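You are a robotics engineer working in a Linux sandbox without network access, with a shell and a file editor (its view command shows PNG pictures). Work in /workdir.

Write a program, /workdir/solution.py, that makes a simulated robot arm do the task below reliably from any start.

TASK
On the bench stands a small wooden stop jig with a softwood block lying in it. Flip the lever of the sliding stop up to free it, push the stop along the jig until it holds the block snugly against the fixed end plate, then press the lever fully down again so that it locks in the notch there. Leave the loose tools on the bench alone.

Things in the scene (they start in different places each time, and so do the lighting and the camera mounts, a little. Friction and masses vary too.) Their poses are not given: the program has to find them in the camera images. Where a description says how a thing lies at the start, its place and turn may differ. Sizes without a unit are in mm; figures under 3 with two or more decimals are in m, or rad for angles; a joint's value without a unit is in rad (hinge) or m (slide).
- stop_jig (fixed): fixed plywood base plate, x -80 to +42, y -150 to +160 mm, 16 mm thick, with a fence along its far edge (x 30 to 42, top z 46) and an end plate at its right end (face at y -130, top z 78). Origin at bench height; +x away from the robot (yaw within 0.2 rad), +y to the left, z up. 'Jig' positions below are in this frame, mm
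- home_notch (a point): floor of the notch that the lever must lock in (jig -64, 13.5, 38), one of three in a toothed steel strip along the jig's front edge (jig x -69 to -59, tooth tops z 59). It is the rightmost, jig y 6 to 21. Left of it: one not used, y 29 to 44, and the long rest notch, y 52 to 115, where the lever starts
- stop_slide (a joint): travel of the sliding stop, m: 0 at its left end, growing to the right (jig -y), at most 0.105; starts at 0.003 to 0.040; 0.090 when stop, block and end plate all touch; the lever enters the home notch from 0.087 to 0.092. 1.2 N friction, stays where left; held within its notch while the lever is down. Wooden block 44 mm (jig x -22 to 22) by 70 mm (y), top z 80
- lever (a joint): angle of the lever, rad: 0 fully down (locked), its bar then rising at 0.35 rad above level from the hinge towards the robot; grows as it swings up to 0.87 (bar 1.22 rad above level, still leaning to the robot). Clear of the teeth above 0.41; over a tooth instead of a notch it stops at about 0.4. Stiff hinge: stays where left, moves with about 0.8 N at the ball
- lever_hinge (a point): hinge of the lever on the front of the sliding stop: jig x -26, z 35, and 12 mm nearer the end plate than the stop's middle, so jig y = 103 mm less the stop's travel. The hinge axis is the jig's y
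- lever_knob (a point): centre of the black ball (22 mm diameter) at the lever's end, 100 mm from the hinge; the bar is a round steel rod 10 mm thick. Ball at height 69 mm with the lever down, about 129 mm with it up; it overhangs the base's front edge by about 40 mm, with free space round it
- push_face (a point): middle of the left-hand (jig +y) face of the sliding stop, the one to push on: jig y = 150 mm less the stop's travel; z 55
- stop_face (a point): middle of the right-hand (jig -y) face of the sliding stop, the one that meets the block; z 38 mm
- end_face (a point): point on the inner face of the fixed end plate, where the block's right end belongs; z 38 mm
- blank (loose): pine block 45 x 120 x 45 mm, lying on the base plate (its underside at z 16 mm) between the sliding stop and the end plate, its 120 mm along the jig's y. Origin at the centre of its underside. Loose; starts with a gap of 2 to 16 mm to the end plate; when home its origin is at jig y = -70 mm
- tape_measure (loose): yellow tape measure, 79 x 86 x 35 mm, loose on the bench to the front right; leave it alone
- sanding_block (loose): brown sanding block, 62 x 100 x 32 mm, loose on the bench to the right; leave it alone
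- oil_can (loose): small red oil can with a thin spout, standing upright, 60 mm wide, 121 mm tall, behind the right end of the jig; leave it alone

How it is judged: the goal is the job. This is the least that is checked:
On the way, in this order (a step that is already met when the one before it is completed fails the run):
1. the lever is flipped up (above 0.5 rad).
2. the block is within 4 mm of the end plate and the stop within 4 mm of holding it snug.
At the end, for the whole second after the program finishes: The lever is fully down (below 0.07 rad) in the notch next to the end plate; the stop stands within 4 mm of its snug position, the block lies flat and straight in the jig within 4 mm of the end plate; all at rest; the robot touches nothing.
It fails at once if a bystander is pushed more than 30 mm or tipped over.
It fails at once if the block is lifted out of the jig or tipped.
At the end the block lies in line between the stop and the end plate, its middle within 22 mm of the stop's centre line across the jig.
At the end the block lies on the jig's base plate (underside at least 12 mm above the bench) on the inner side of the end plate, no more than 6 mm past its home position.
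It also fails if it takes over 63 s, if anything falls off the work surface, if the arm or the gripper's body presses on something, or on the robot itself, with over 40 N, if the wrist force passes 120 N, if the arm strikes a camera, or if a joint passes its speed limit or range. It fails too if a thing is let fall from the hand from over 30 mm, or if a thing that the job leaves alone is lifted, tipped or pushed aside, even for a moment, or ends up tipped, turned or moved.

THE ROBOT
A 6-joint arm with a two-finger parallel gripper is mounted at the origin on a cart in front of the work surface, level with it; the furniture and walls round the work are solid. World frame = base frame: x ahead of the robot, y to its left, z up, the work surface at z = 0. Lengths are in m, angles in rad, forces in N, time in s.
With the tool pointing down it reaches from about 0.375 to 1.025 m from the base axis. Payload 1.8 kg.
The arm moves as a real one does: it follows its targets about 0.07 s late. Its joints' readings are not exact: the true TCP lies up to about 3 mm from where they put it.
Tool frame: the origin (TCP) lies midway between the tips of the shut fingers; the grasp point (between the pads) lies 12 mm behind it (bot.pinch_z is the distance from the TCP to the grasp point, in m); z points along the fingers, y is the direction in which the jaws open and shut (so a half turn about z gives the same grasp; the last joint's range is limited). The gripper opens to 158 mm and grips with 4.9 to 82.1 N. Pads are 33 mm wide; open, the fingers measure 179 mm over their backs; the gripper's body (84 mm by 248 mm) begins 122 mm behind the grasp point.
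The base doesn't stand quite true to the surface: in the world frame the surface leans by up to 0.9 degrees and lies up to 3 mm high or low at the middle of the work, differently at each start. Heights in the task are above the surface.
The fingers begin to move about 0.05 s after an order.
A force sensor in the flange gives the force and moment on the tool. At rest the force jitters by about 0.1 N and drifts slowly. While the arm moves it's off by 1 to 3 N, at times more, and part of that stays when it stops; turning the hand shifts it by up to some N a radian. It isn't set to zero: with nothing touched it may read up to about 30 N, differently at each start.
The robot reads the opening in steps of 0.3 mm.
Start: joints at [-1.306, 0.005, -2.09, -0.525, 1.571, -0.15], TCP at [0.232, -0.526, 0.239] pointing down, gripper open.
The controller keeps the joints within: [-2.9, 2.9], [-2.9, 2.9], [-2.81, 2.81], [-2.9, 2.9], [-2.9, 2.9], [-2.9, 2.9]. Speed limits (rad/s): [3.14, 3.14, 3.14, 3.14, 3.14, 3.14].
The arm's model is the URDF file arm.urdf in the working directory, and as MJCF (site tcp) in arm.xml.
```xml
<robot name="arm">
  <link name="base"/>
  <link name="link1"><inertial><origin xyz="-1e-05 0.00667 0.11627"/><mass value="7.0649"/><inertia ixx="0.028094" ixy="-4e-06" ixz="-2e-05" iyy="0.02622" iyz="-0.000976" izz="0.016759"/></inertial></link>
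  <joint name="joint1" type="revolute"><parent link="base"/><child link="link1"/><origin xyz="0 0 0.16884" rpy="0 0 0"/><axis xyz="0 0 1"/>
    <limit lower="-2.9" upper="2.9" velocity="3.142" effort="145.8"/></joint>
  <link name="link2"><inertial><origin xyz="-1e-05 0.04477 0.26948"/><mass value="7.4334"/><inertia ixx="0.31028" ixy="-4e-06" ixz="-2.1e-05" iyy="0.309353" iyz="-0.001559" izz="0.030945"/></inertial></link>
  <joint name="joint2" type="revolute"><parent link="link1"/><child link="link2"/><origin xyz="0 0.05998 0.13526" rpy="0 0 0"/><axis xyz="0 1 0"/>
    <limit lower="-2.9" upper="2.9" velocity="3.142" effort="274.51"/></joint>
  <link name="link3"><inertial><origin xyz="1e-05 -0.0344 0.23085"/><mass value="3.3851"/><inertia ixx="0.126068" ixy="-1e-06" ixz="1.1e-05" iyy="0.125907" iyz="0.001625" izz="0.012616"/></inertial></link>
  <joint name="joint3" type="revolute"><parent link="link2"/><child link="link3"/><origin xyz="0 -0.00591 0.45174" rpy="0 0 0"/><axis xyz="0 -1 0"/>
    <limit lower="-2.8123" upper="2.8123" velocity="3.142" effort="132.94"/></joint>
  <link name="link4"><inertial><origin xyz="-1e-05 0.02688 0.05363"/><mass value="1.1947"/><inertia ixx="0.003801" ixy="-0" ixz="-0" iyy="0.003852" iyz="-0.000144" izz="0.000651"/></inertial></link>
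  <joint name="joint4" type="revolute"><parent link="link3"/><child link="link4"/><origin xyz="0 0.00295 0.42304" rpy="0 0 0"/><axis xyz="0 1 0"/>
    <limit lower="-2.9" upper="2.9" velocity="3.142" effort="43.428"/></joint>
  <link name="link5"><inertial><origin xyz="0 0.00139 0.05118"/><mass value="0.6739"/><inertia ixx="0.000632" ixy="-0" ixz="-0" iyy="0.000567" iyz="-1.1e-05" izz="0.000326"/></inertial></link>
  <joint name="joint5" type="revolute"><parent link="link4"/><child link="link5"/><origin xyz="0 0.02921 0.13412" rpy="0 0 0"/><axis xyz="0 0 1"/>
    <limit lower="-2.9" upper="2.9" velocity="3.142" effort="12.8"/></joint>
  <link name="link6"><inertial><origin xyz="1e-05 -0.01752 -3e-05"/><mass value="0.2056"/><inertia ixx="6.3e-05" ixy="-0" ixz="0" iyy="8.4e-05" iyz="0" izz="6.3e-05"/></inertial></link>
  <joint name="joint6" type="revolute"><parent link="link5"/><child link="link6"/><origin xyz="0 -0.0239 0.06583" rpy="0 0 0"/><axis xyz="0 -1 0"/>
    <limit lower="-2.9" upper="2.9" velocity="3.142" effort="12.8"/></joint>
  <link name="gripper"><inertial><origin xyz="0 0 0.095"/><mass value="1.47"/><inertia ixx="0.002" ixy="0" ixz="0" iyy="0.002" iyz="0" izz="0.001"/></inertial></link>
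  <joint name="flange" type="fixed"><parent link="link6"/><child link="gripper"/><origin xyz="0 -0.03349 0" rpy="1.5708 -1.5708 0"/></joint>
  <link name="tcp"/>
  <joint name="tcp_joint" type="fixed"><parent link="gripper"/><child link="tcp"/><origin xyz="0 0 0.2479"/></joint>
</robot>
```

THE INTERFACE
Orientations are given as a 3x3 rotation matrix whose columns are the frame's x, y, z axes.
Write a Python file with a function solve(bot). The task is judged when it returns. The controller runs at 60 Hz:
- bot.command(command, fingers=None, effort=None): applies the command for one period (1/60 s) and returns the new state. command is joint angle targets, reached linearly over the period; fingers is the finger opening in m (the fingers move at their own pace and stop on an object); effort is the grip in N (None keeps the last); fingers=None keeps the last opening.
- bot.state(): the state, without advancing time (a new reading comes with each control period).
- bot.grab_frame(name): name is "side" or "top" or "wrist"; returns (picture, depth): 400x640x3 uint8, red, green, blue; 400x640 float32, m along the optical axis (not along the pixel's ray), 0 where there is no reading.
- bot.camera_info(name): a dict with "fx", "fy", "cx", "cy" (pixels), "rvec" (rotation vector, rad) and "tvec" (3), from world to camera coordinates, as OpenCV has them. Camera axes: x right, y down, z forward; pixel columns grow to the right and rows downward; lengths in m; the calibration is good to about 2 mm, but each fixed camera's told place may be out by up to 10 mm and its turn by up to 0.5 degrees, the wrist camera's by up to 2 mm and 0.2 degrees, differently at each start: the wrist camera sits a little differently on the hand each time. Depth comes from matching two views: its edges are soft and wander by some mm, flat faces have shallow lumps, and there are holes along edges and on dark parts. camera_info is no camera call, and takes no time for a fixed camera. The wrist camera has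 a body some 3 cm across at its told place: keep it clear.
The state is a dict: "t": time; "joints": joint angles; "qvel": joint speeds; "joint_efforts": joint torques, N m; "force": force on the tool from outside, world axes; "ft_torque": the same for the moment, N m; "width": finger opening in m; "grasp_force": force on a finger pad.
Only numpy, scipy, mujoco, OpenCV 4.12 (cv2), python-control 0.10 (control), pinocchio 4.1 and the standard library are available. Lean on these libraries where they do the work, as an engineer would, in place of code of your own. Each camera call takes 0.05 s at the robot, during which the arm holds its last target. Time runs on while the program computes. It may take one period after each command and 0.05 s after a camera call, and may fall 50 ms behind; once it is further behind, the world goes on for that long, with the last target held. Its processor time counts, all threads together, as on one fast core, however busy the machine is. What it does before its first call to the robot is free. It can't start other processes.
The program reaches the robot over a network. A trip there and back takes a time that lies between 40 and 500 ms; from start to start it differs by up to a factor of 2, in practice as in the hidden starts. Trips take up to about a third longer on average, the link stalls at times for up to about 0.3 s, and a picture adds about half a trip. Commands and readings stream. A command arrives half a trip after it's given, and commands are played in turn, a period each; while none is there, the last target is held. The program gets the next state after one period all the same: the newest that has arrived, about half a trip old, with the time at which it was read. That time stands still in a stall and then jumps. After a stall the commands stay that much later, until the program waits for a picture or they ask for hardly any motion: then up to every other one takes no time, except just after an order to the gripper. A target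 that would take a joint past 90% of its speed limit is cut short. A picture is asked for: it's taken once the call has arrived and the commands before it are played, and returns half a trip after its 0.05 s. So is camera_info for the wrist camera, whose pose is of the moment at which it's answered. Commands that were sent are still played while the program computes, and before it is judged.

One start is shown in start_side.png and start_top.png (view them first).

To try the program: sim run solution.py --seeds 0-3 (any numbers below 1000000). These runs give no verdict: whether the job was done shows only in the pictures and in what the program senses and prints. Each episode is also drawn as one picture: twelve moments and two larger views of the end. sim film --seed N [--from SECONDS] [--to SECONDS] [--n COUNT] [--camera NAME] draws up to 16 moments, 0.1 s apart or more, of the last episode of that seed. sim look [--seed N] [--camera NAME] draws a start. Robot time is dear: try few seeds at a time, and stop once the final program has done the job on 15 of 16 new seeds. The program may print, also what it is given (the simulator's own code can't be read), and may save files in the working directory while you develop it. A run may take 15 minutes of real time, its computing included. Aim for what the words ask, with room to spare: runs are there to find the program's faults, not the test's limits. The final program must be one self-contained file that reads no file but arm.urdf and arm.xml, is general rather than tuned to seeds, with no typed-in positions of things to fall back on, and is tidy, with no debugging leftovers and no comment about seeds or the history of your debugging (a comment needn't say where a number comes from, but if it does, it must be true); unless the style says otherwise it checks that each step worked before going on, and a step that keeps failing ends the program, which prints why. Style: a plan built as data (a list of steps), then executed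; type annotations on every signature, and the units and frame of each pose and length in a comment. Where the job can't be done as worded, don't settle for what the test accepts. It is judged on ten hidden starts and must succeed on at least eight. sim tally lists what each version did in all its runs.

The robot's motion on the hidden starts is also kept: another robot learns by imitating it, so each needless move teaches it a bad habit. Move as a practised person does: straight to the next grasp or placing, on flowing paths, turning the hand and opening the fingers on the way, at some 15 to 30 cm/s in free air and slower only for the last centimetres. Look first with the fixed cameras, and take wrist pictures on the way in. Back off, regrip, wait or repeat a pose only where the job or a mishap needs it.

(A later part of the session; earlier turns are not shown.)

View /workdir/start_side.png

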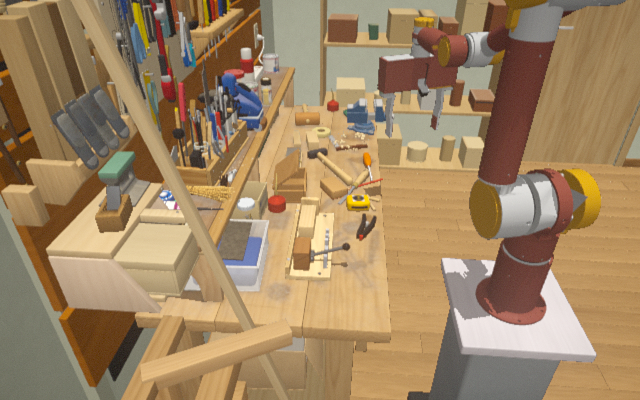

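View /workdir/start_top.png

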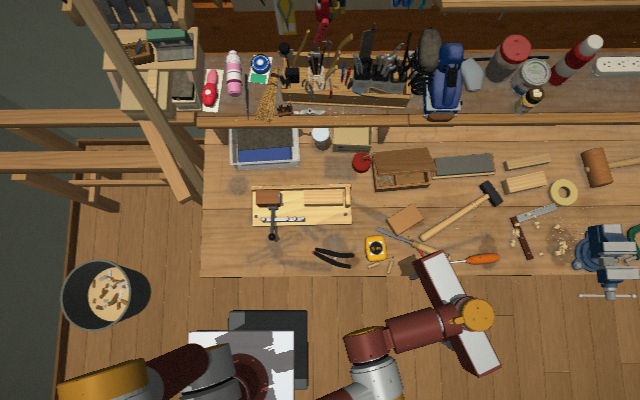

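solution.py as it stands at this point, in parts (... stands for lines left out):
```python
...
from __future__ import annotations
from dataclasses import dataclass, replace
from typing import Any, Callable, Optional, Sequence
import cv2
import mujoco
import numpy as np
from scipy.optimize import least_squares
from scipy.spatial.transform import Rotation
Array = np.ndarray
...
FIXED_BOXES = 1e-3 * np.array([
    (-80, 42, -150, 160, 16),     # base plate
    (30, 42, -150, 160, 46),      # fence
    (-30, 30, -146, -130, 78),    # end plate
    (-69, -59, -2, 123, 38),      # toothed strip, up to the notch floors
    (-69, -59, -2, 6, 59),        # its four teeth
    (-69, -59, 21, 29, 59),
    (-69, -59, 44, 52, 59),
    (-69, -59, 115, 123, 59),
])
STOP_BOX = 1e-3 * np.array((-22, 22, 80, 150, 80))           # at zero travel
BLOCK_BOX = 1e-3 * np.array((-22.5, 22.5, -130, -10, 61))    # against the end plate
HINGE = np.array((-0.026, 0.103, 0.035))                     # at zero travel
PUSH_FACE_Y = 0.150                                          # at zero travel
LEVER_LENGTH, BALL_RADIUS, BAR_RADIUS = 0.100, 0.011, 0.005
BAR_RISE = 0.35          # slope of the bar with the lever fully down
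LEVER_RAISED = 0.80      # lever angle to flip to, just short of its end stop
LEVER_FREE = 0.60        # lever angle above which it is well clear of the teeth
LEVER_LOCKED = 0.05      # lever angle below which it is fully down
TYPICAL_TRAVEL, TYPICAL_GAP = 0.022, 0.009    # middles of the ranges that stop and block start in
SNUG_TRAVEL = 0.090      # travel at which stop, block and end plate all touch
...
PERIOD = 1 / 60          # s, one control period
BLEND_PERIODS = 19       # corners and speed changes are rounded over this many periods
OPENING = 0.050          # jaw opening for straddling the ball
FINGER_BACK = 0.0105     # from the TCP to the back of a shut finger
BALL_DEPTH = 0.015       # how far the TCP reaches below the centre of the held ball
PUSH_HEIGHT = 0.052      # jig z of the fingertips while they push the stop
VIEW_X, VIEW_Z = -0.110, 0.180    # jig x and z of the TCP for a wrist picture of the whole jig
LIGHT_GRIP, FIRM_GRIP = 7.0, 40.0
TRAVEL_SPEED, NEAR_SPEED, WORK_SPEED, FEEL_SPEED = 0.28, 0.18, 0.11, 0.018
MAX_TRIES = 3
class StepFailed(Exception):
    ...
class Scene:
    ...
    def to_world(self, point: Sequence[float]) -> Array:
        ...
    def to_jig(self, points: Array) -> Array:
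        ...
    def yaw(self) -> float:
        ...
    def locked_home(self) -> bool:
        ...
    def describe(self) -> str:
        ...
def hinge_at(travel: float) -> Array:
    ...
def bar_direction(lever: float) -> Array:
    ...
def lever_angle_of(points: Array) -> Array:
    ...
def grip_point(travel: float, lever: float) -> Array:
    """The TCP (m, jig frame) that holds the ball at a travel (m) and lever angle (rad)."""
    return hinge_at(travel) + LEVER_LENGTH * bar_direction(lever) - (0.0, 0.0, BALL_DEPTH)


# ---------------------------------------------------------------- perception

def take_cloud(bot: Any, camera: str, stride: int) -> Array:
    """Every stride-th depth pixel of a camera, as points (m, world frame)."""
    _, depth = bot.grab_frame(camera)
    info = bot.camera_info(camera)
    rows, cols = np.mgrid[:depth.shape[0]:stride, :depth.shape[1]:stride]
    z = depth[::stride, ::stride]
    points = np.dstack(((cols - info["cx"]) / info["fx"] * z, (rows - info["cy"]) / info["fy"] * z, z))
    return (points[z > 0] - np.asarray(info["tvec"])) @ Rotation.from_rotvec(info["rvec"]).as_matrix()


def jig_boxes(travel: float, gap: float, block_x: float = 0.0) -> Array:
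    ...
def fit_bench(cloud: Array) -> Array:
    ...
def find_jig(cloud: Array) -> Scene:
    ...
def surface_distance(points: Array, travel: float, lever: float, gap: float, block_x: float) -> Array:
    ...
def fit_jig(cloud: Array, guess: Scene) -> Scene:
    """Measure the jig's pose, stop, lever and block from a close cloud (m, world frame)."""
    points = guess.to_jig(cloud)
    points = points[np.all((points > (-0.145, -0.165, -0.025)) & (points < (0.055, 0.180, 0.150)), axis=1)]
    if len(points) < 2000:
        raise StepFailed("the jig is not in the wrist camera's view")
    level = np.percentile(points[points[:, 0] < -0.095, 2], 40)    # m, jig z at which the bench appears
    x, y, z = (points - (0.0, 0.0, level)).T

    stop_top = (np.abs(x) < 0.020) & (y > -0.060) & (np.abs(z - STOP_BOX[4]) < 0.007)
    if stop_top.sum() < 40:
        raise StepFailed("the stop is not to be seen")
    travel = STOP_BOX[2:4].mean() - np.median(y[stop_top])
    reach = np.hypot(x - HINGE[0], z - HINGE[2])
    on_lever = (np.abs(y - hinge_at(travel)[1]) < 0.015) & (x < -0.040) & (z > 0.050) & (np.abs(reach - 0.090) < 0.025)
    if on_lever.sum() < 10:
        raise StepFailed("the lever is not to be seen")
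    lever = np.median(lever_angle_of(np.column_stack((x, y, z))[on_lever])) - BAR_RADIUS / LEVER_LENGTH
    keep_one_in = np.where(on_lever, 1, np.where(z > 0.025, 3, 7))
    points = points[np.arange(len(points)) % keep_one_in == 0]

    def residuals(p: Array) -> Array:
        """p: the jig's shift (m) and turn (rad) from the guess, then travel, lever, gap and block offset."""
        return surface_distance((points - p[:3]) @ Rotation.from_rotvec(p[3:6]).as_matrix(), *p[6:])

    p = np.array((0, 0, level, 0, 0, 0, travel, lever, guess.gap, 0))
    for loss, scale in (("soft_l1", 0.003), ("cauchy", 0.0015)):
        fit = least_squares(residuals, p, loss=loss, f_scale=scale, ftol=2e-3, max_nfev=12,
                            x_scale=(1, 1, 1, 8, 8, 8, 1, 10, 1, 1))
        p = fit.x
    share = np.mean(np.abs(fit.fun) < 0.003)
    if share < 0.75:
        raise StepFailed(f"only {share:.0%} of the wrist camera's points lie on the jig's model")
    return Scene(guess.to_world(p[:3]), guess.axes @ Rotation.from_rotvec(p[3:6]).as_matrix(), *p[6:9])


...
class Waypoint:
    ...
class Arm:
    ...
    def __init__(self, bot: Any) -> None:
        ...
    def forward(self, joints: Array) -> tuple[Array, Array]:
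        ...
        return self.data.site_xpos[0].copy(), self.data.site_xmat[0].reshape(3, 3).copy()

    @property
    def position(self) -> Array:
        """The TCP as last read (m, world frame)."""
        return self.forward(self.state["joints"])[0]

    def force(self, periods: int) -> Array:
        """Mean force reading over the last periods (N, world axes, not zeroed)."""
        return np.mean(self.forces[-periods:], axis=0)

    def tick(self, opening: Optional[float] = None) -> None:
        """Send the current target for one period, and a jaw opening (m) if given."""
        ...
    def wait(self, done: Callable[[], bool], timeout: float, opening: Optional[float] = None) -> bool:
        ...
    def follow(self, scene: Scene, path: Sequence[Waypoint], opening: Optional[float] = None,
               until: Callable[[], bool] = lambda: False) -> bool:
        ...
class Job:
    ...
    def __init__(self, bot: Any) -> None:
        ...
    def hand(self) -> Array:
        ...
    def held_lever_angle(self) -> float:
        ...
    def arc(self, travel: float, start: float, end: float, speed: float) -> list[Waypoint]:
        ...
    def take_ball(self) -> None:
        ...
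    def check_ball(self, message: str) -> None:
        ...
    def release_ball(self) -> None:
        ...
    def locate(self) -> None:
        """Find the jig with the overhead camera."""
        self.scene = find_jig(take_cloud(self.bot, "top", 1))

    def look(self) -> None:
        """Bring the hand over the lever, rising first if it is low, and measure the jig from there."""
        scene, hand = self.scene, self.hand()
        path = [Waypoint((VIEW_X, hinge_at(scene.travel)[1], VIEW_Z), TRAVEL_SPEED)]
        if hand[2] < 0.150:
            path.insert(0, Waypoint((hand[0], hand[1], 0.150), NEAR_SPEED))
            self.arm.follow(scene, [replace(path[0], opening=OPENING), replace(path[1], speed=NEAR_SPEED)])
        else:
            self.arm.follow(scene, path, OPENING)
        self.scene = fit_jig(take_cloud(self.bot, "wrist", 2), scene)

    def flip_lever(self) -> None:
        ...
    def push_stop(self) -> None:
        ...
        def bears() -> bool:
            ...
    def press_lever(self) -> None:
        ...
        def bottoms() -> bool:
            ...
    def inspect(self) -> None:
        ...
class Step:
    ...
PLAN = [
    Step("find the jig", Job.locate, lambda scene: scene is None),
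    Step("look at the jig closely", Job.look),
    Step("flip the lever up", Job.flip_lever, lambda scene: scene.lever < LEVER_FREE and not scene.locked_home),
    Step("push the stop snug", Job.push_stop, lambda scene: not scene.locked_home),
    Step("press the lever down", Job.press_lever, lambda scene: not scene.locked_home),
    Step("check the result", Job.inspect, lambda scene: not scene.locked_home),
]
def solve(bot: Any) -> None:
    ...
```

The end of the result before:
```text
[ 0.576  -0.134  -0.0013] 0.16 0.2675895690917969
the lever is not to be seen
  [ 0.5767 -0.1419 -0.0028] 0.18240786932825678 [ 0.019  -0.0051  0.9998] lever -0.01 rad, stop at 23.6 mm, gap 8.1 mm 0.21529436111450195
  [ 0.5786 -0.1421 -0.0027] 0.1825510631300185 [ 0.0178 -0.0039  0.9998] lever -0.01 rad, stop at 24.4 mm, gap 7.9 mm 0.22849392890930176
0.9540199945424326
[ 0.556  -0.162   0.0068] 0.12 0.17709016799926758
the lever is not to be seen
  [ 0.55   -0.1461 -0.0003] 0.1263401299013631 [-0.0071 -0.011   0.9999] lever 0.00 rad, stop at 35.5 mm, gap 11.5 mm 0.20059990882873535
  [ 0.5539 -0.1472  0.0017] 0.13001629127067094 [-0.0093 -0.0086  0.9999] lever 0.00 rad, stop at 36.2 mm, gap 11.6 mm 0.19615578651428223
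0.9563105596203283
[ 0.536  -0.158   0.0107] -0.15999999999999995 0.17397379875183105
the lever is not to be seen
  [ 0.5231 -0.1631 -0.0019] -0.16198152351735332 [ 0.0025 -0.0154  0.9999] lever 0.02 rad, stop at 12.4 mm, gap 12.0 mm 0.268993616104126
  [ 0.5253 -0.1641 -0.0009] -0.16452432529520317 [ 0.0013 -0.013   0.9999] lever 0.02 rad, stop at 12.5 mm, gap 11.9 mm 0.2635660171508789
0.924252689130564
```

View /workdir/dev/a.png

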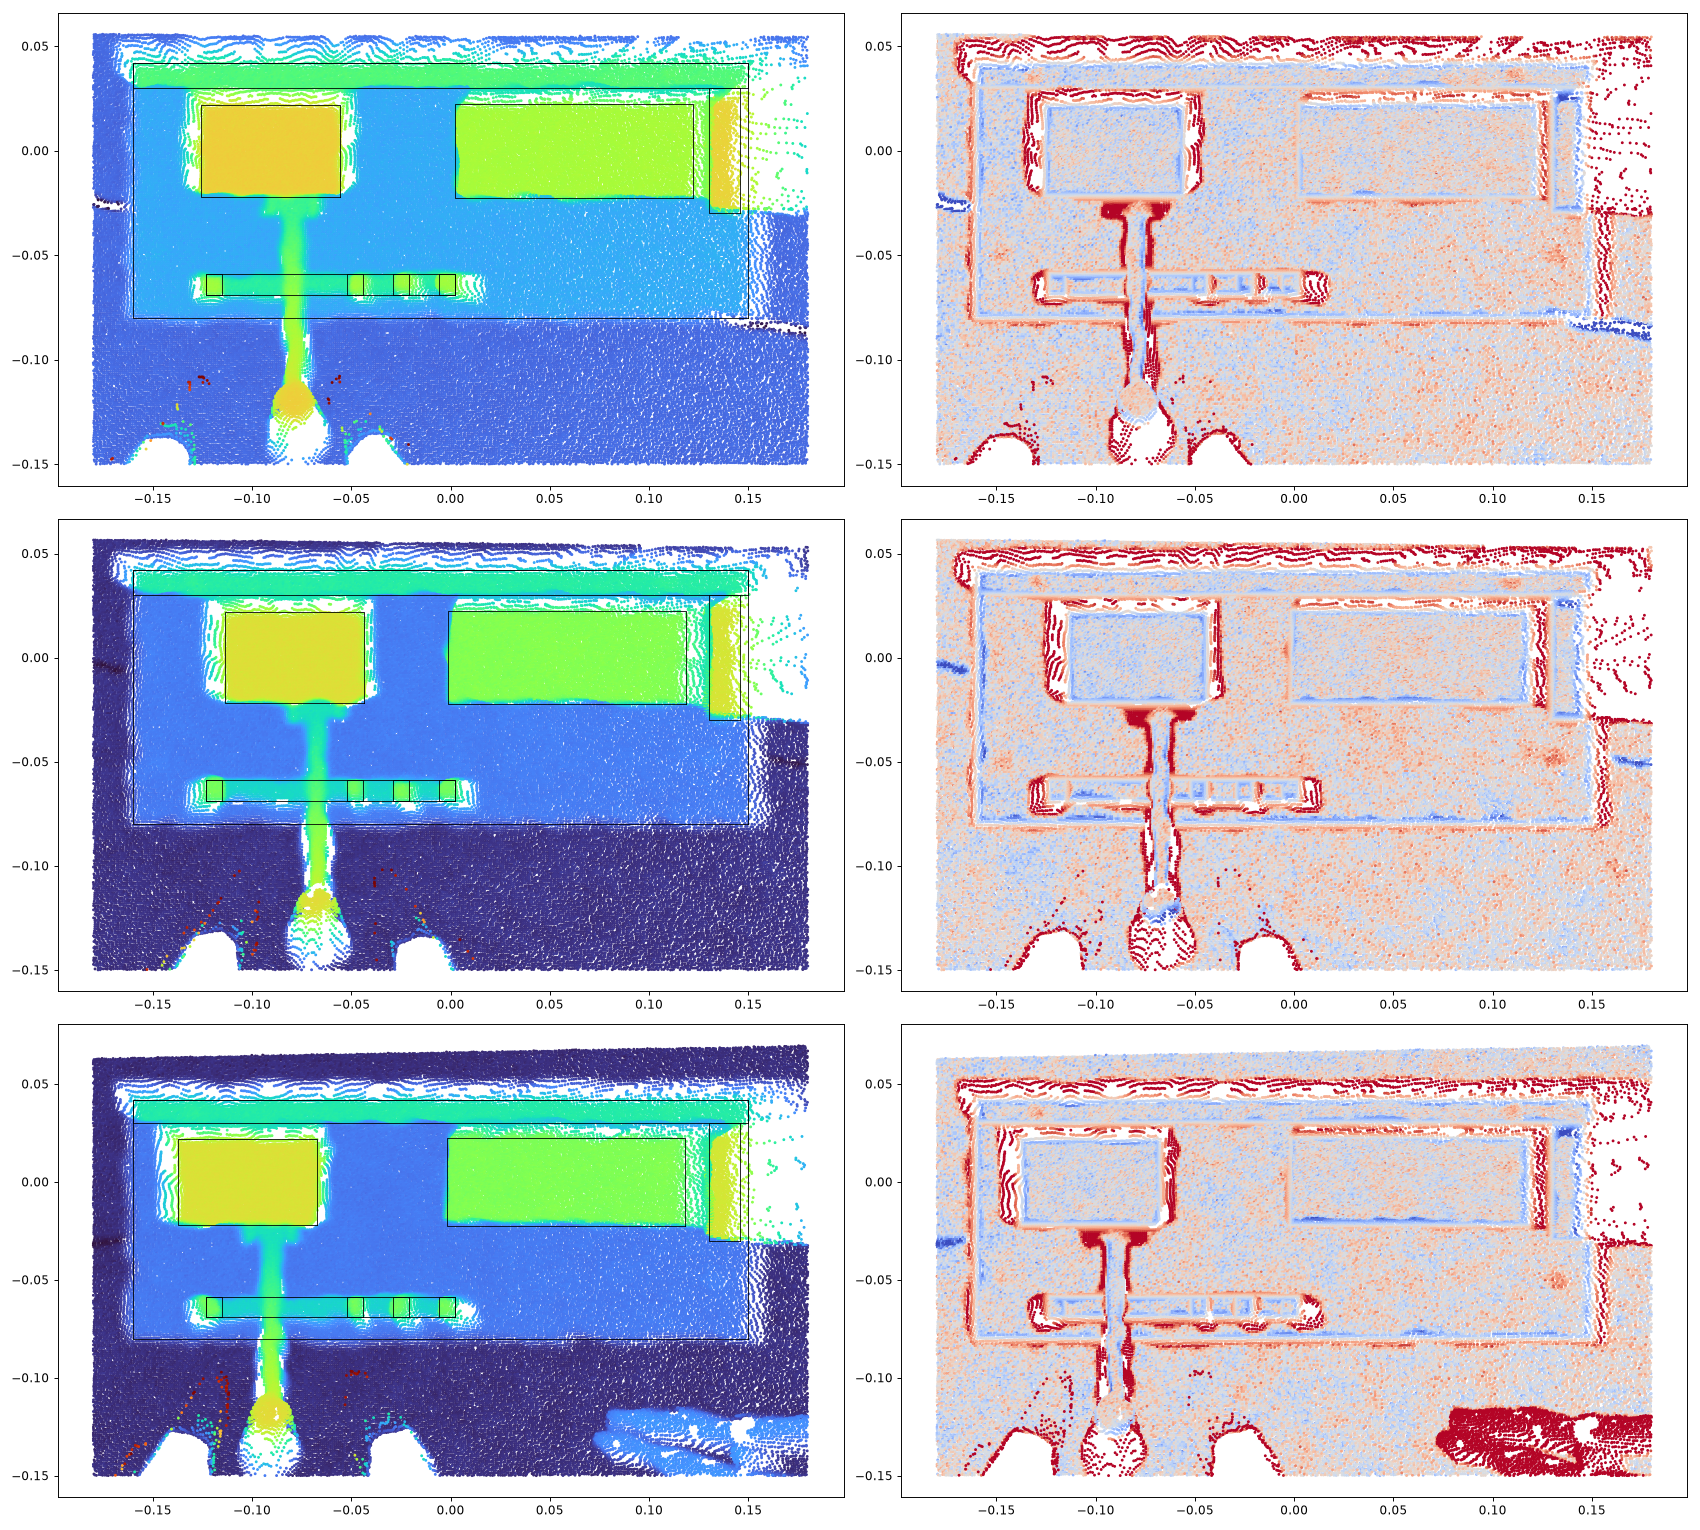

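```bash
cd /workdir; python - <<'E'
s=open('solution.py').read()
s=s.replace('''np.where(on_lever, 1, np.where(z > 0.025, 3, 7))''','''np.where(on_lever, 1, np.where(z > 0.025, 5, 13))''')
s=s.replace('''            self.arm.follow(scene, path, OPENING)
''','''            self.arm.follow(scene, path, OPENING)
        self.arm.wait(self.arm.steady, 0.8)    # picture and camera pose are not of the same instant
''')
s=s.replace('''    def force(self, periods''','''    def steady(self) -> bool:
        """Whether the hand was last read close to its target and nearly still."""
        ahead = self.forward(self.state["joints"] + 0.1 * self.state["qvel"])[0]    # 0.1 s on
        return max(np.linalg.norm(self.position - p) for p in (ahead, self.target[:3])) < 0.003

    def force(self, periods''')
open('solution.py','w').write(s)
E
cat > dev/tail.py <<'E'

import pickle
_solve=solve
def solve(bot):
    log=[];ev=[];pics=[];jobs=[]
    t0=Arm.tick
    def tick(self,opening=None):
        t0(self,opening);log.append((self.target.copy(),self.position,self.state,self.joints.copy()))
    Arm.tick=tick
    g=globals();tc=take_cloud
    def tk(b,c,s):
        r=tc(b,c,s);pics.append((c,r.astype('f4')));return r
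    g['take_cloud']=tk
    for i,st in enumerate(PLAN):
        def act(job,st=st):
            try: st.action(job)
            finally:
                ev.append((st.name,len(log),None if job.scene is None else dict(vars(job.scene))))
                if job.scene: print('%.2f'%job.arm.state['t'],st.name,job.scene.describe(),np.round(job.scene.origin,4),round(job.scene.yaw,3))
        PLAN[i]=Step(st.name,act,st.needed)
    try:_solve(bot)
    finally:pickle.dump((log,ev,pics),open('dev/log_%d.pkl'%(int(bot.camera_info('top')['tvec'][0]*1e5)%1000),'wb'))
E
cat > dev/p.py <<'E'
import pickle,glob,numpy as np
import matplotlib;matplotlib.use('Agg');import matplotlib.pyplot as plt
fs=sorted(glob.glob('dev/log_*.pkl'))[:4]
fig,ax=plt.subplots(4,len(fs),figsize=(max(14,7*len(fs)),16),squeeze=False)
for k,f in enumerate(fs):
    log,ev,_=pickle.load(open(f,'rb'));sc=ev[1][2];log=log[ev[1][1]-30:]
    t=np.array([l[2]['t'] for l in log]);T=(np.array([l[0][:3] for l in log])-sc['origin'])@sc['axes']*1e3;P=(np.array([l[1] for l in log])-sc['origin'])@sc['axes']*1e3
    F=np.array([l[2]['force'] for l in log])@sc['axes']
    ax[0,k].plot(t,P);ax[0,k].set_prop_cycle(None);ax[0,k].plot(t,T,':');ax[0,k].set_title(f)
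    ax[1,k].plot(t,F-F[30]);ax[2,k].plot(t,[l[2]['width']*1e3 for l in log]);ax[2,k].plot(t,[l[2]['grasp_force'] for l in log])
    ax[3,k].plot(t[9:],P[9:]-T[:-9]);ax[3,k].set_ylim(-7,7)
    for a in ax[:,k]:a.grid()
plt.tight_layout();plt.savefig('dev/a.png',dpi=80)
E
cat > dev/go.sh <<'E'
cd /workdir; rm -f dev/log_*; cat solution.py dev/tail.py > trial.py; sim run trial.py --seeds $1; python dev/p.py
E
sh dev/go.sh 1-2
```

View /workdir/dev/a.png

```text
seed 1: ran (14.34 s, 0.05 s of it while the program computed)
  peaks (forces smoothed over 0.04 s; joint_speed as a share of its limit): {'wrist_N': 17.33, 'joint_speed': 0.22}
  printed:
    0.00 find the jig lever 0.00 rad, stop at 22.0 mm, gap 9.0 mm [ 0.576  -0.134  -0.0013] 0.16
    2.38 look at the jig closely lever -0.01 rad, stop at 23.5 mm, gap 7.6 mm [ 0.5773 -0.1421 -0.0035] 0.18
    5.30 flip the lever up lever 0.80 rad, stop at 23.5 mm, gap 7.6 mm [ 0.5773 -0.1421 -0.0035] 0.18
    7.96 push the stop snug lever 0.80 rad, stop at 91.6 mm, gap 0.0 mm [ 0.5773 -0.1421 -0.0035] 0.18
    11.26 press the lever down lever 0.80 rad, stop at 91.6 mm, gap 0.0 mm [ 0.5773 -0.1421 -0.0035] 0.18
    12.68 check the result lever -0.01 rad, stop at 90.7 mm, gap -2.8 mm [ 0.578  -0.1414 -0.001 ] 0.181
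    Done: lever -0.01 rad, stop at 90.7 mm, gap -2.8 mm
seed 2: ran (14.89 s)
  peaks (forces smoothed over 0.04 s; joint_speed as a share of its limit): {'wrist_N': 18.71, 'joint_speed': 0.26}
  printed:
    0.00 find the jig lever 0.00 rad, stop at 22.0 mm, gap 9.0 mm [ 0.536  -0.158   0.0107] -0.16
    2.46 look at the jig closely lever 0.02 rad, stop at 13.6 mm, gap 11.3 mm [ 0.5238 -0.1637 -0.0017] -0.165
    5.52 flip the lever up lever 0.80 rad, stop at 13.6 mm, gap 11.3 mm [ 0.5238 -0.1637 -0.0017] -0.165
    8.26 push the stop snug lever 0.80 rad, stop at 89.0 mm, gap 0.0 mm [ 0.5238 -0.1637 -0.0017] -0.165
    11.83 press the lever down lever 0.80 rad, stop at 89.0 mm, gap 0.0 mm [ 0.5238 -0.1637 -0.0017] -0.165
    13.31 check the result lever -0.01 rad, stop at 89.5 mm, gap 0.2 mm [ 5.247e-01 -1.631e-01 -4.000e-04] -0.165
    Done: lever -0.01 rad, stop at 89.5 mm, gap 0.2 mm
seed 1 drawn, picture: /workdir/pics/film_9_1.png
seed 2 drawn, picture: /workdir/pics/film_9_2.png
2 run
```

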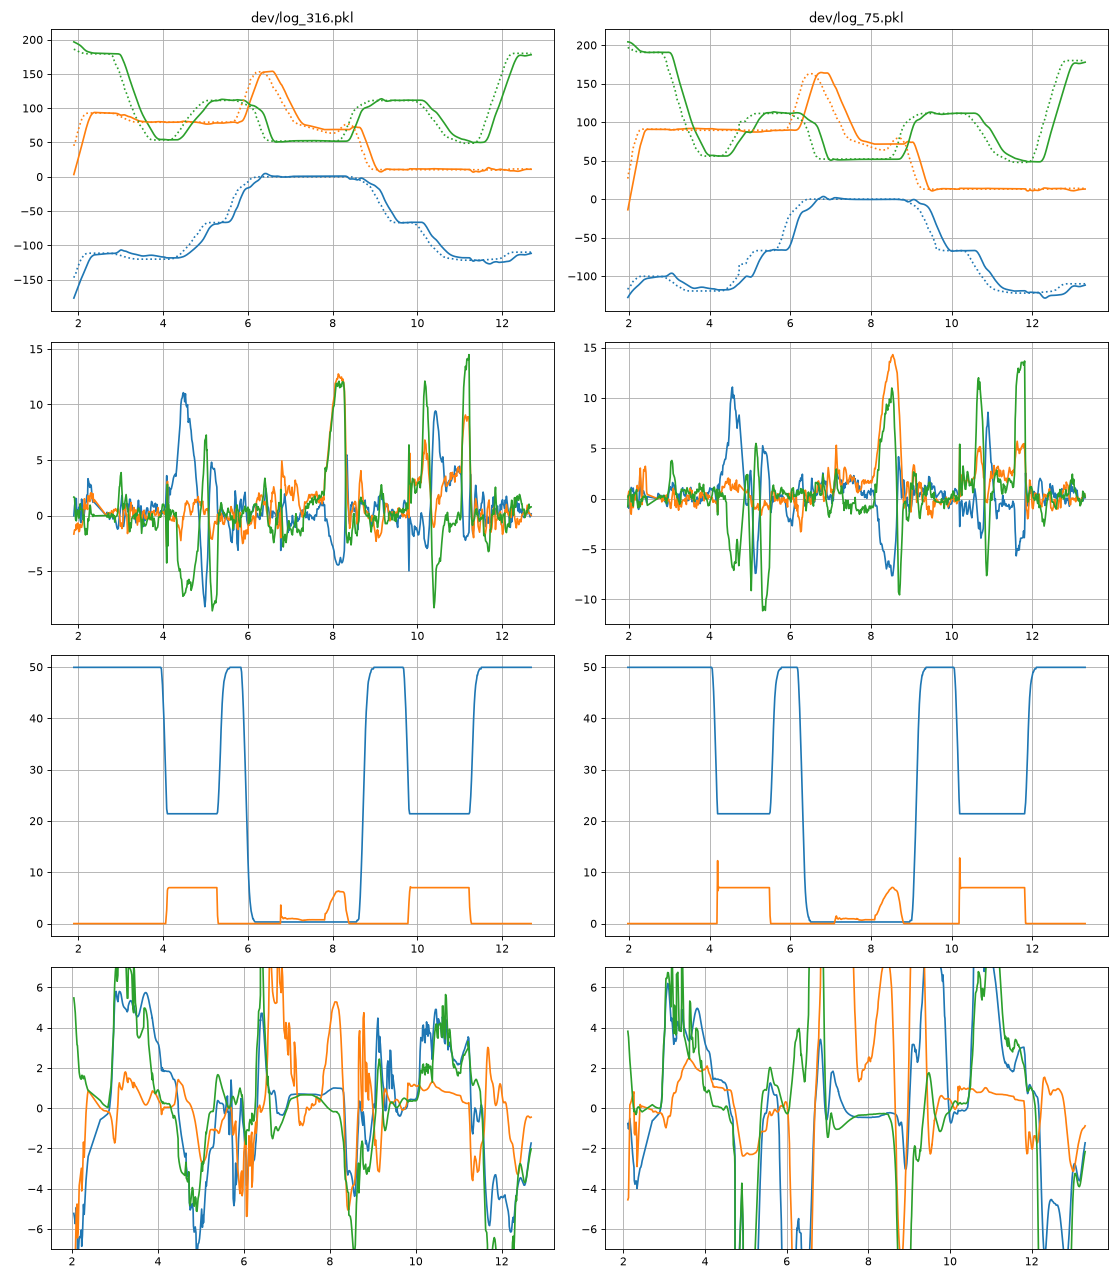

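View /workdir/pics/film_9_1.png

```bash
cd /workdir; sim film --seed 1 --from 3.8 --to 11.6 --n 16 --camera wrist
```

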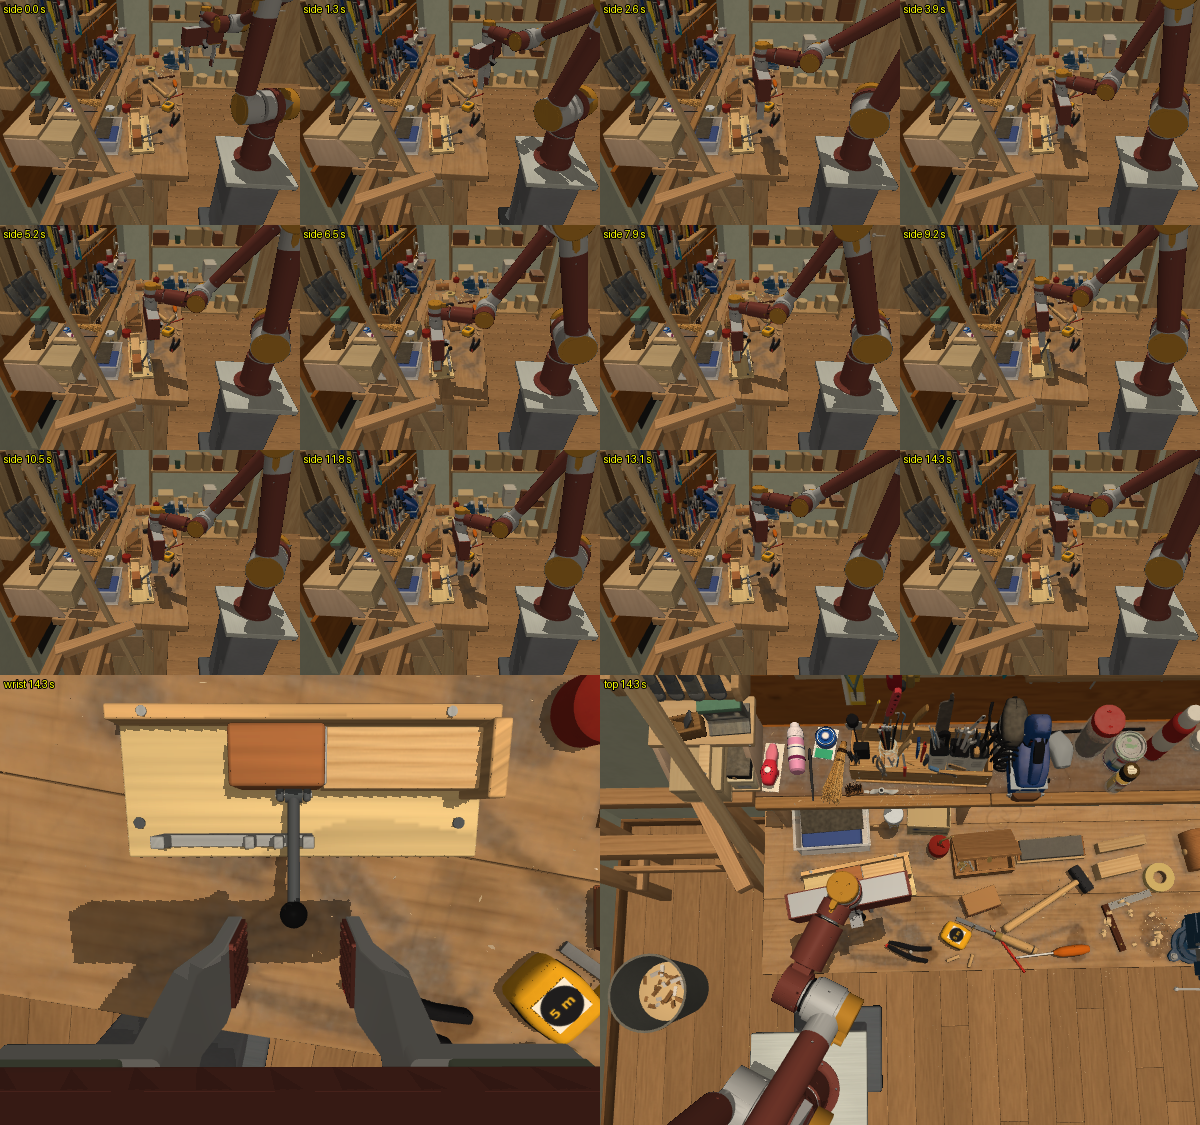

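```text
picture: /workdir/pics/part_0_1.png
```

View /workdir/pics/part_0_1.png

```bash
cd /workdir; cat > dev/q.py <<'E'
import pickle,glob,numpy as np
import matplotlib;matplotlib.use('Agg');import matplotlib.pyplot as plt
fs=sorted(glob.glob('dev/log_*.pkl'))
fig,ax=plt.subplots(2,2,figsize=(18,14))
for f in fs:
    log,ev,pics=pickle.load(open(f,'rb'));sc=ev[1][2];log=log[ev[1][1]-30:]
    P=(np.array([l[1] for l in log])-sc['origin'])@sc['axes']*1e3
    ax[0,0].plot(-P[:,1],P[:,2],'.-',ms=2);ax[0,1].plot(-P[:,1],P[:,0],'.-',ms=2);ax[1,0].plot(P[:,0],P[:,2],'.-',ms=2)
    Q=pics[0][1];Q=Q[(Q[:,1]>.08)&(Q[:,1]<.25)&(Q[:,0]>.5)&(Q[:,0]<.8)&(Q[:,2]>.12)&(Q[:,2]<.36)]
    ax[1,1].scatter(-Q[:,1],Q[:,0],c=Q[:,2],s=4,cmap='turbo')
    W=np.array([l[1] for l in log]);R=sc['axes']
    for d in ([.042,.124,0],[.09,0,0]): C=W+R@d;ax[1,1].plot(-C[:,1],C[:,0],lw=.6)
for a in ax.flat:a.grid();a.axis('equal')
plt.tight_layout();plt.savefig('dev/b.png',dpi=80)
E
python dev/q.py
```

View /workdir/dev/b.png

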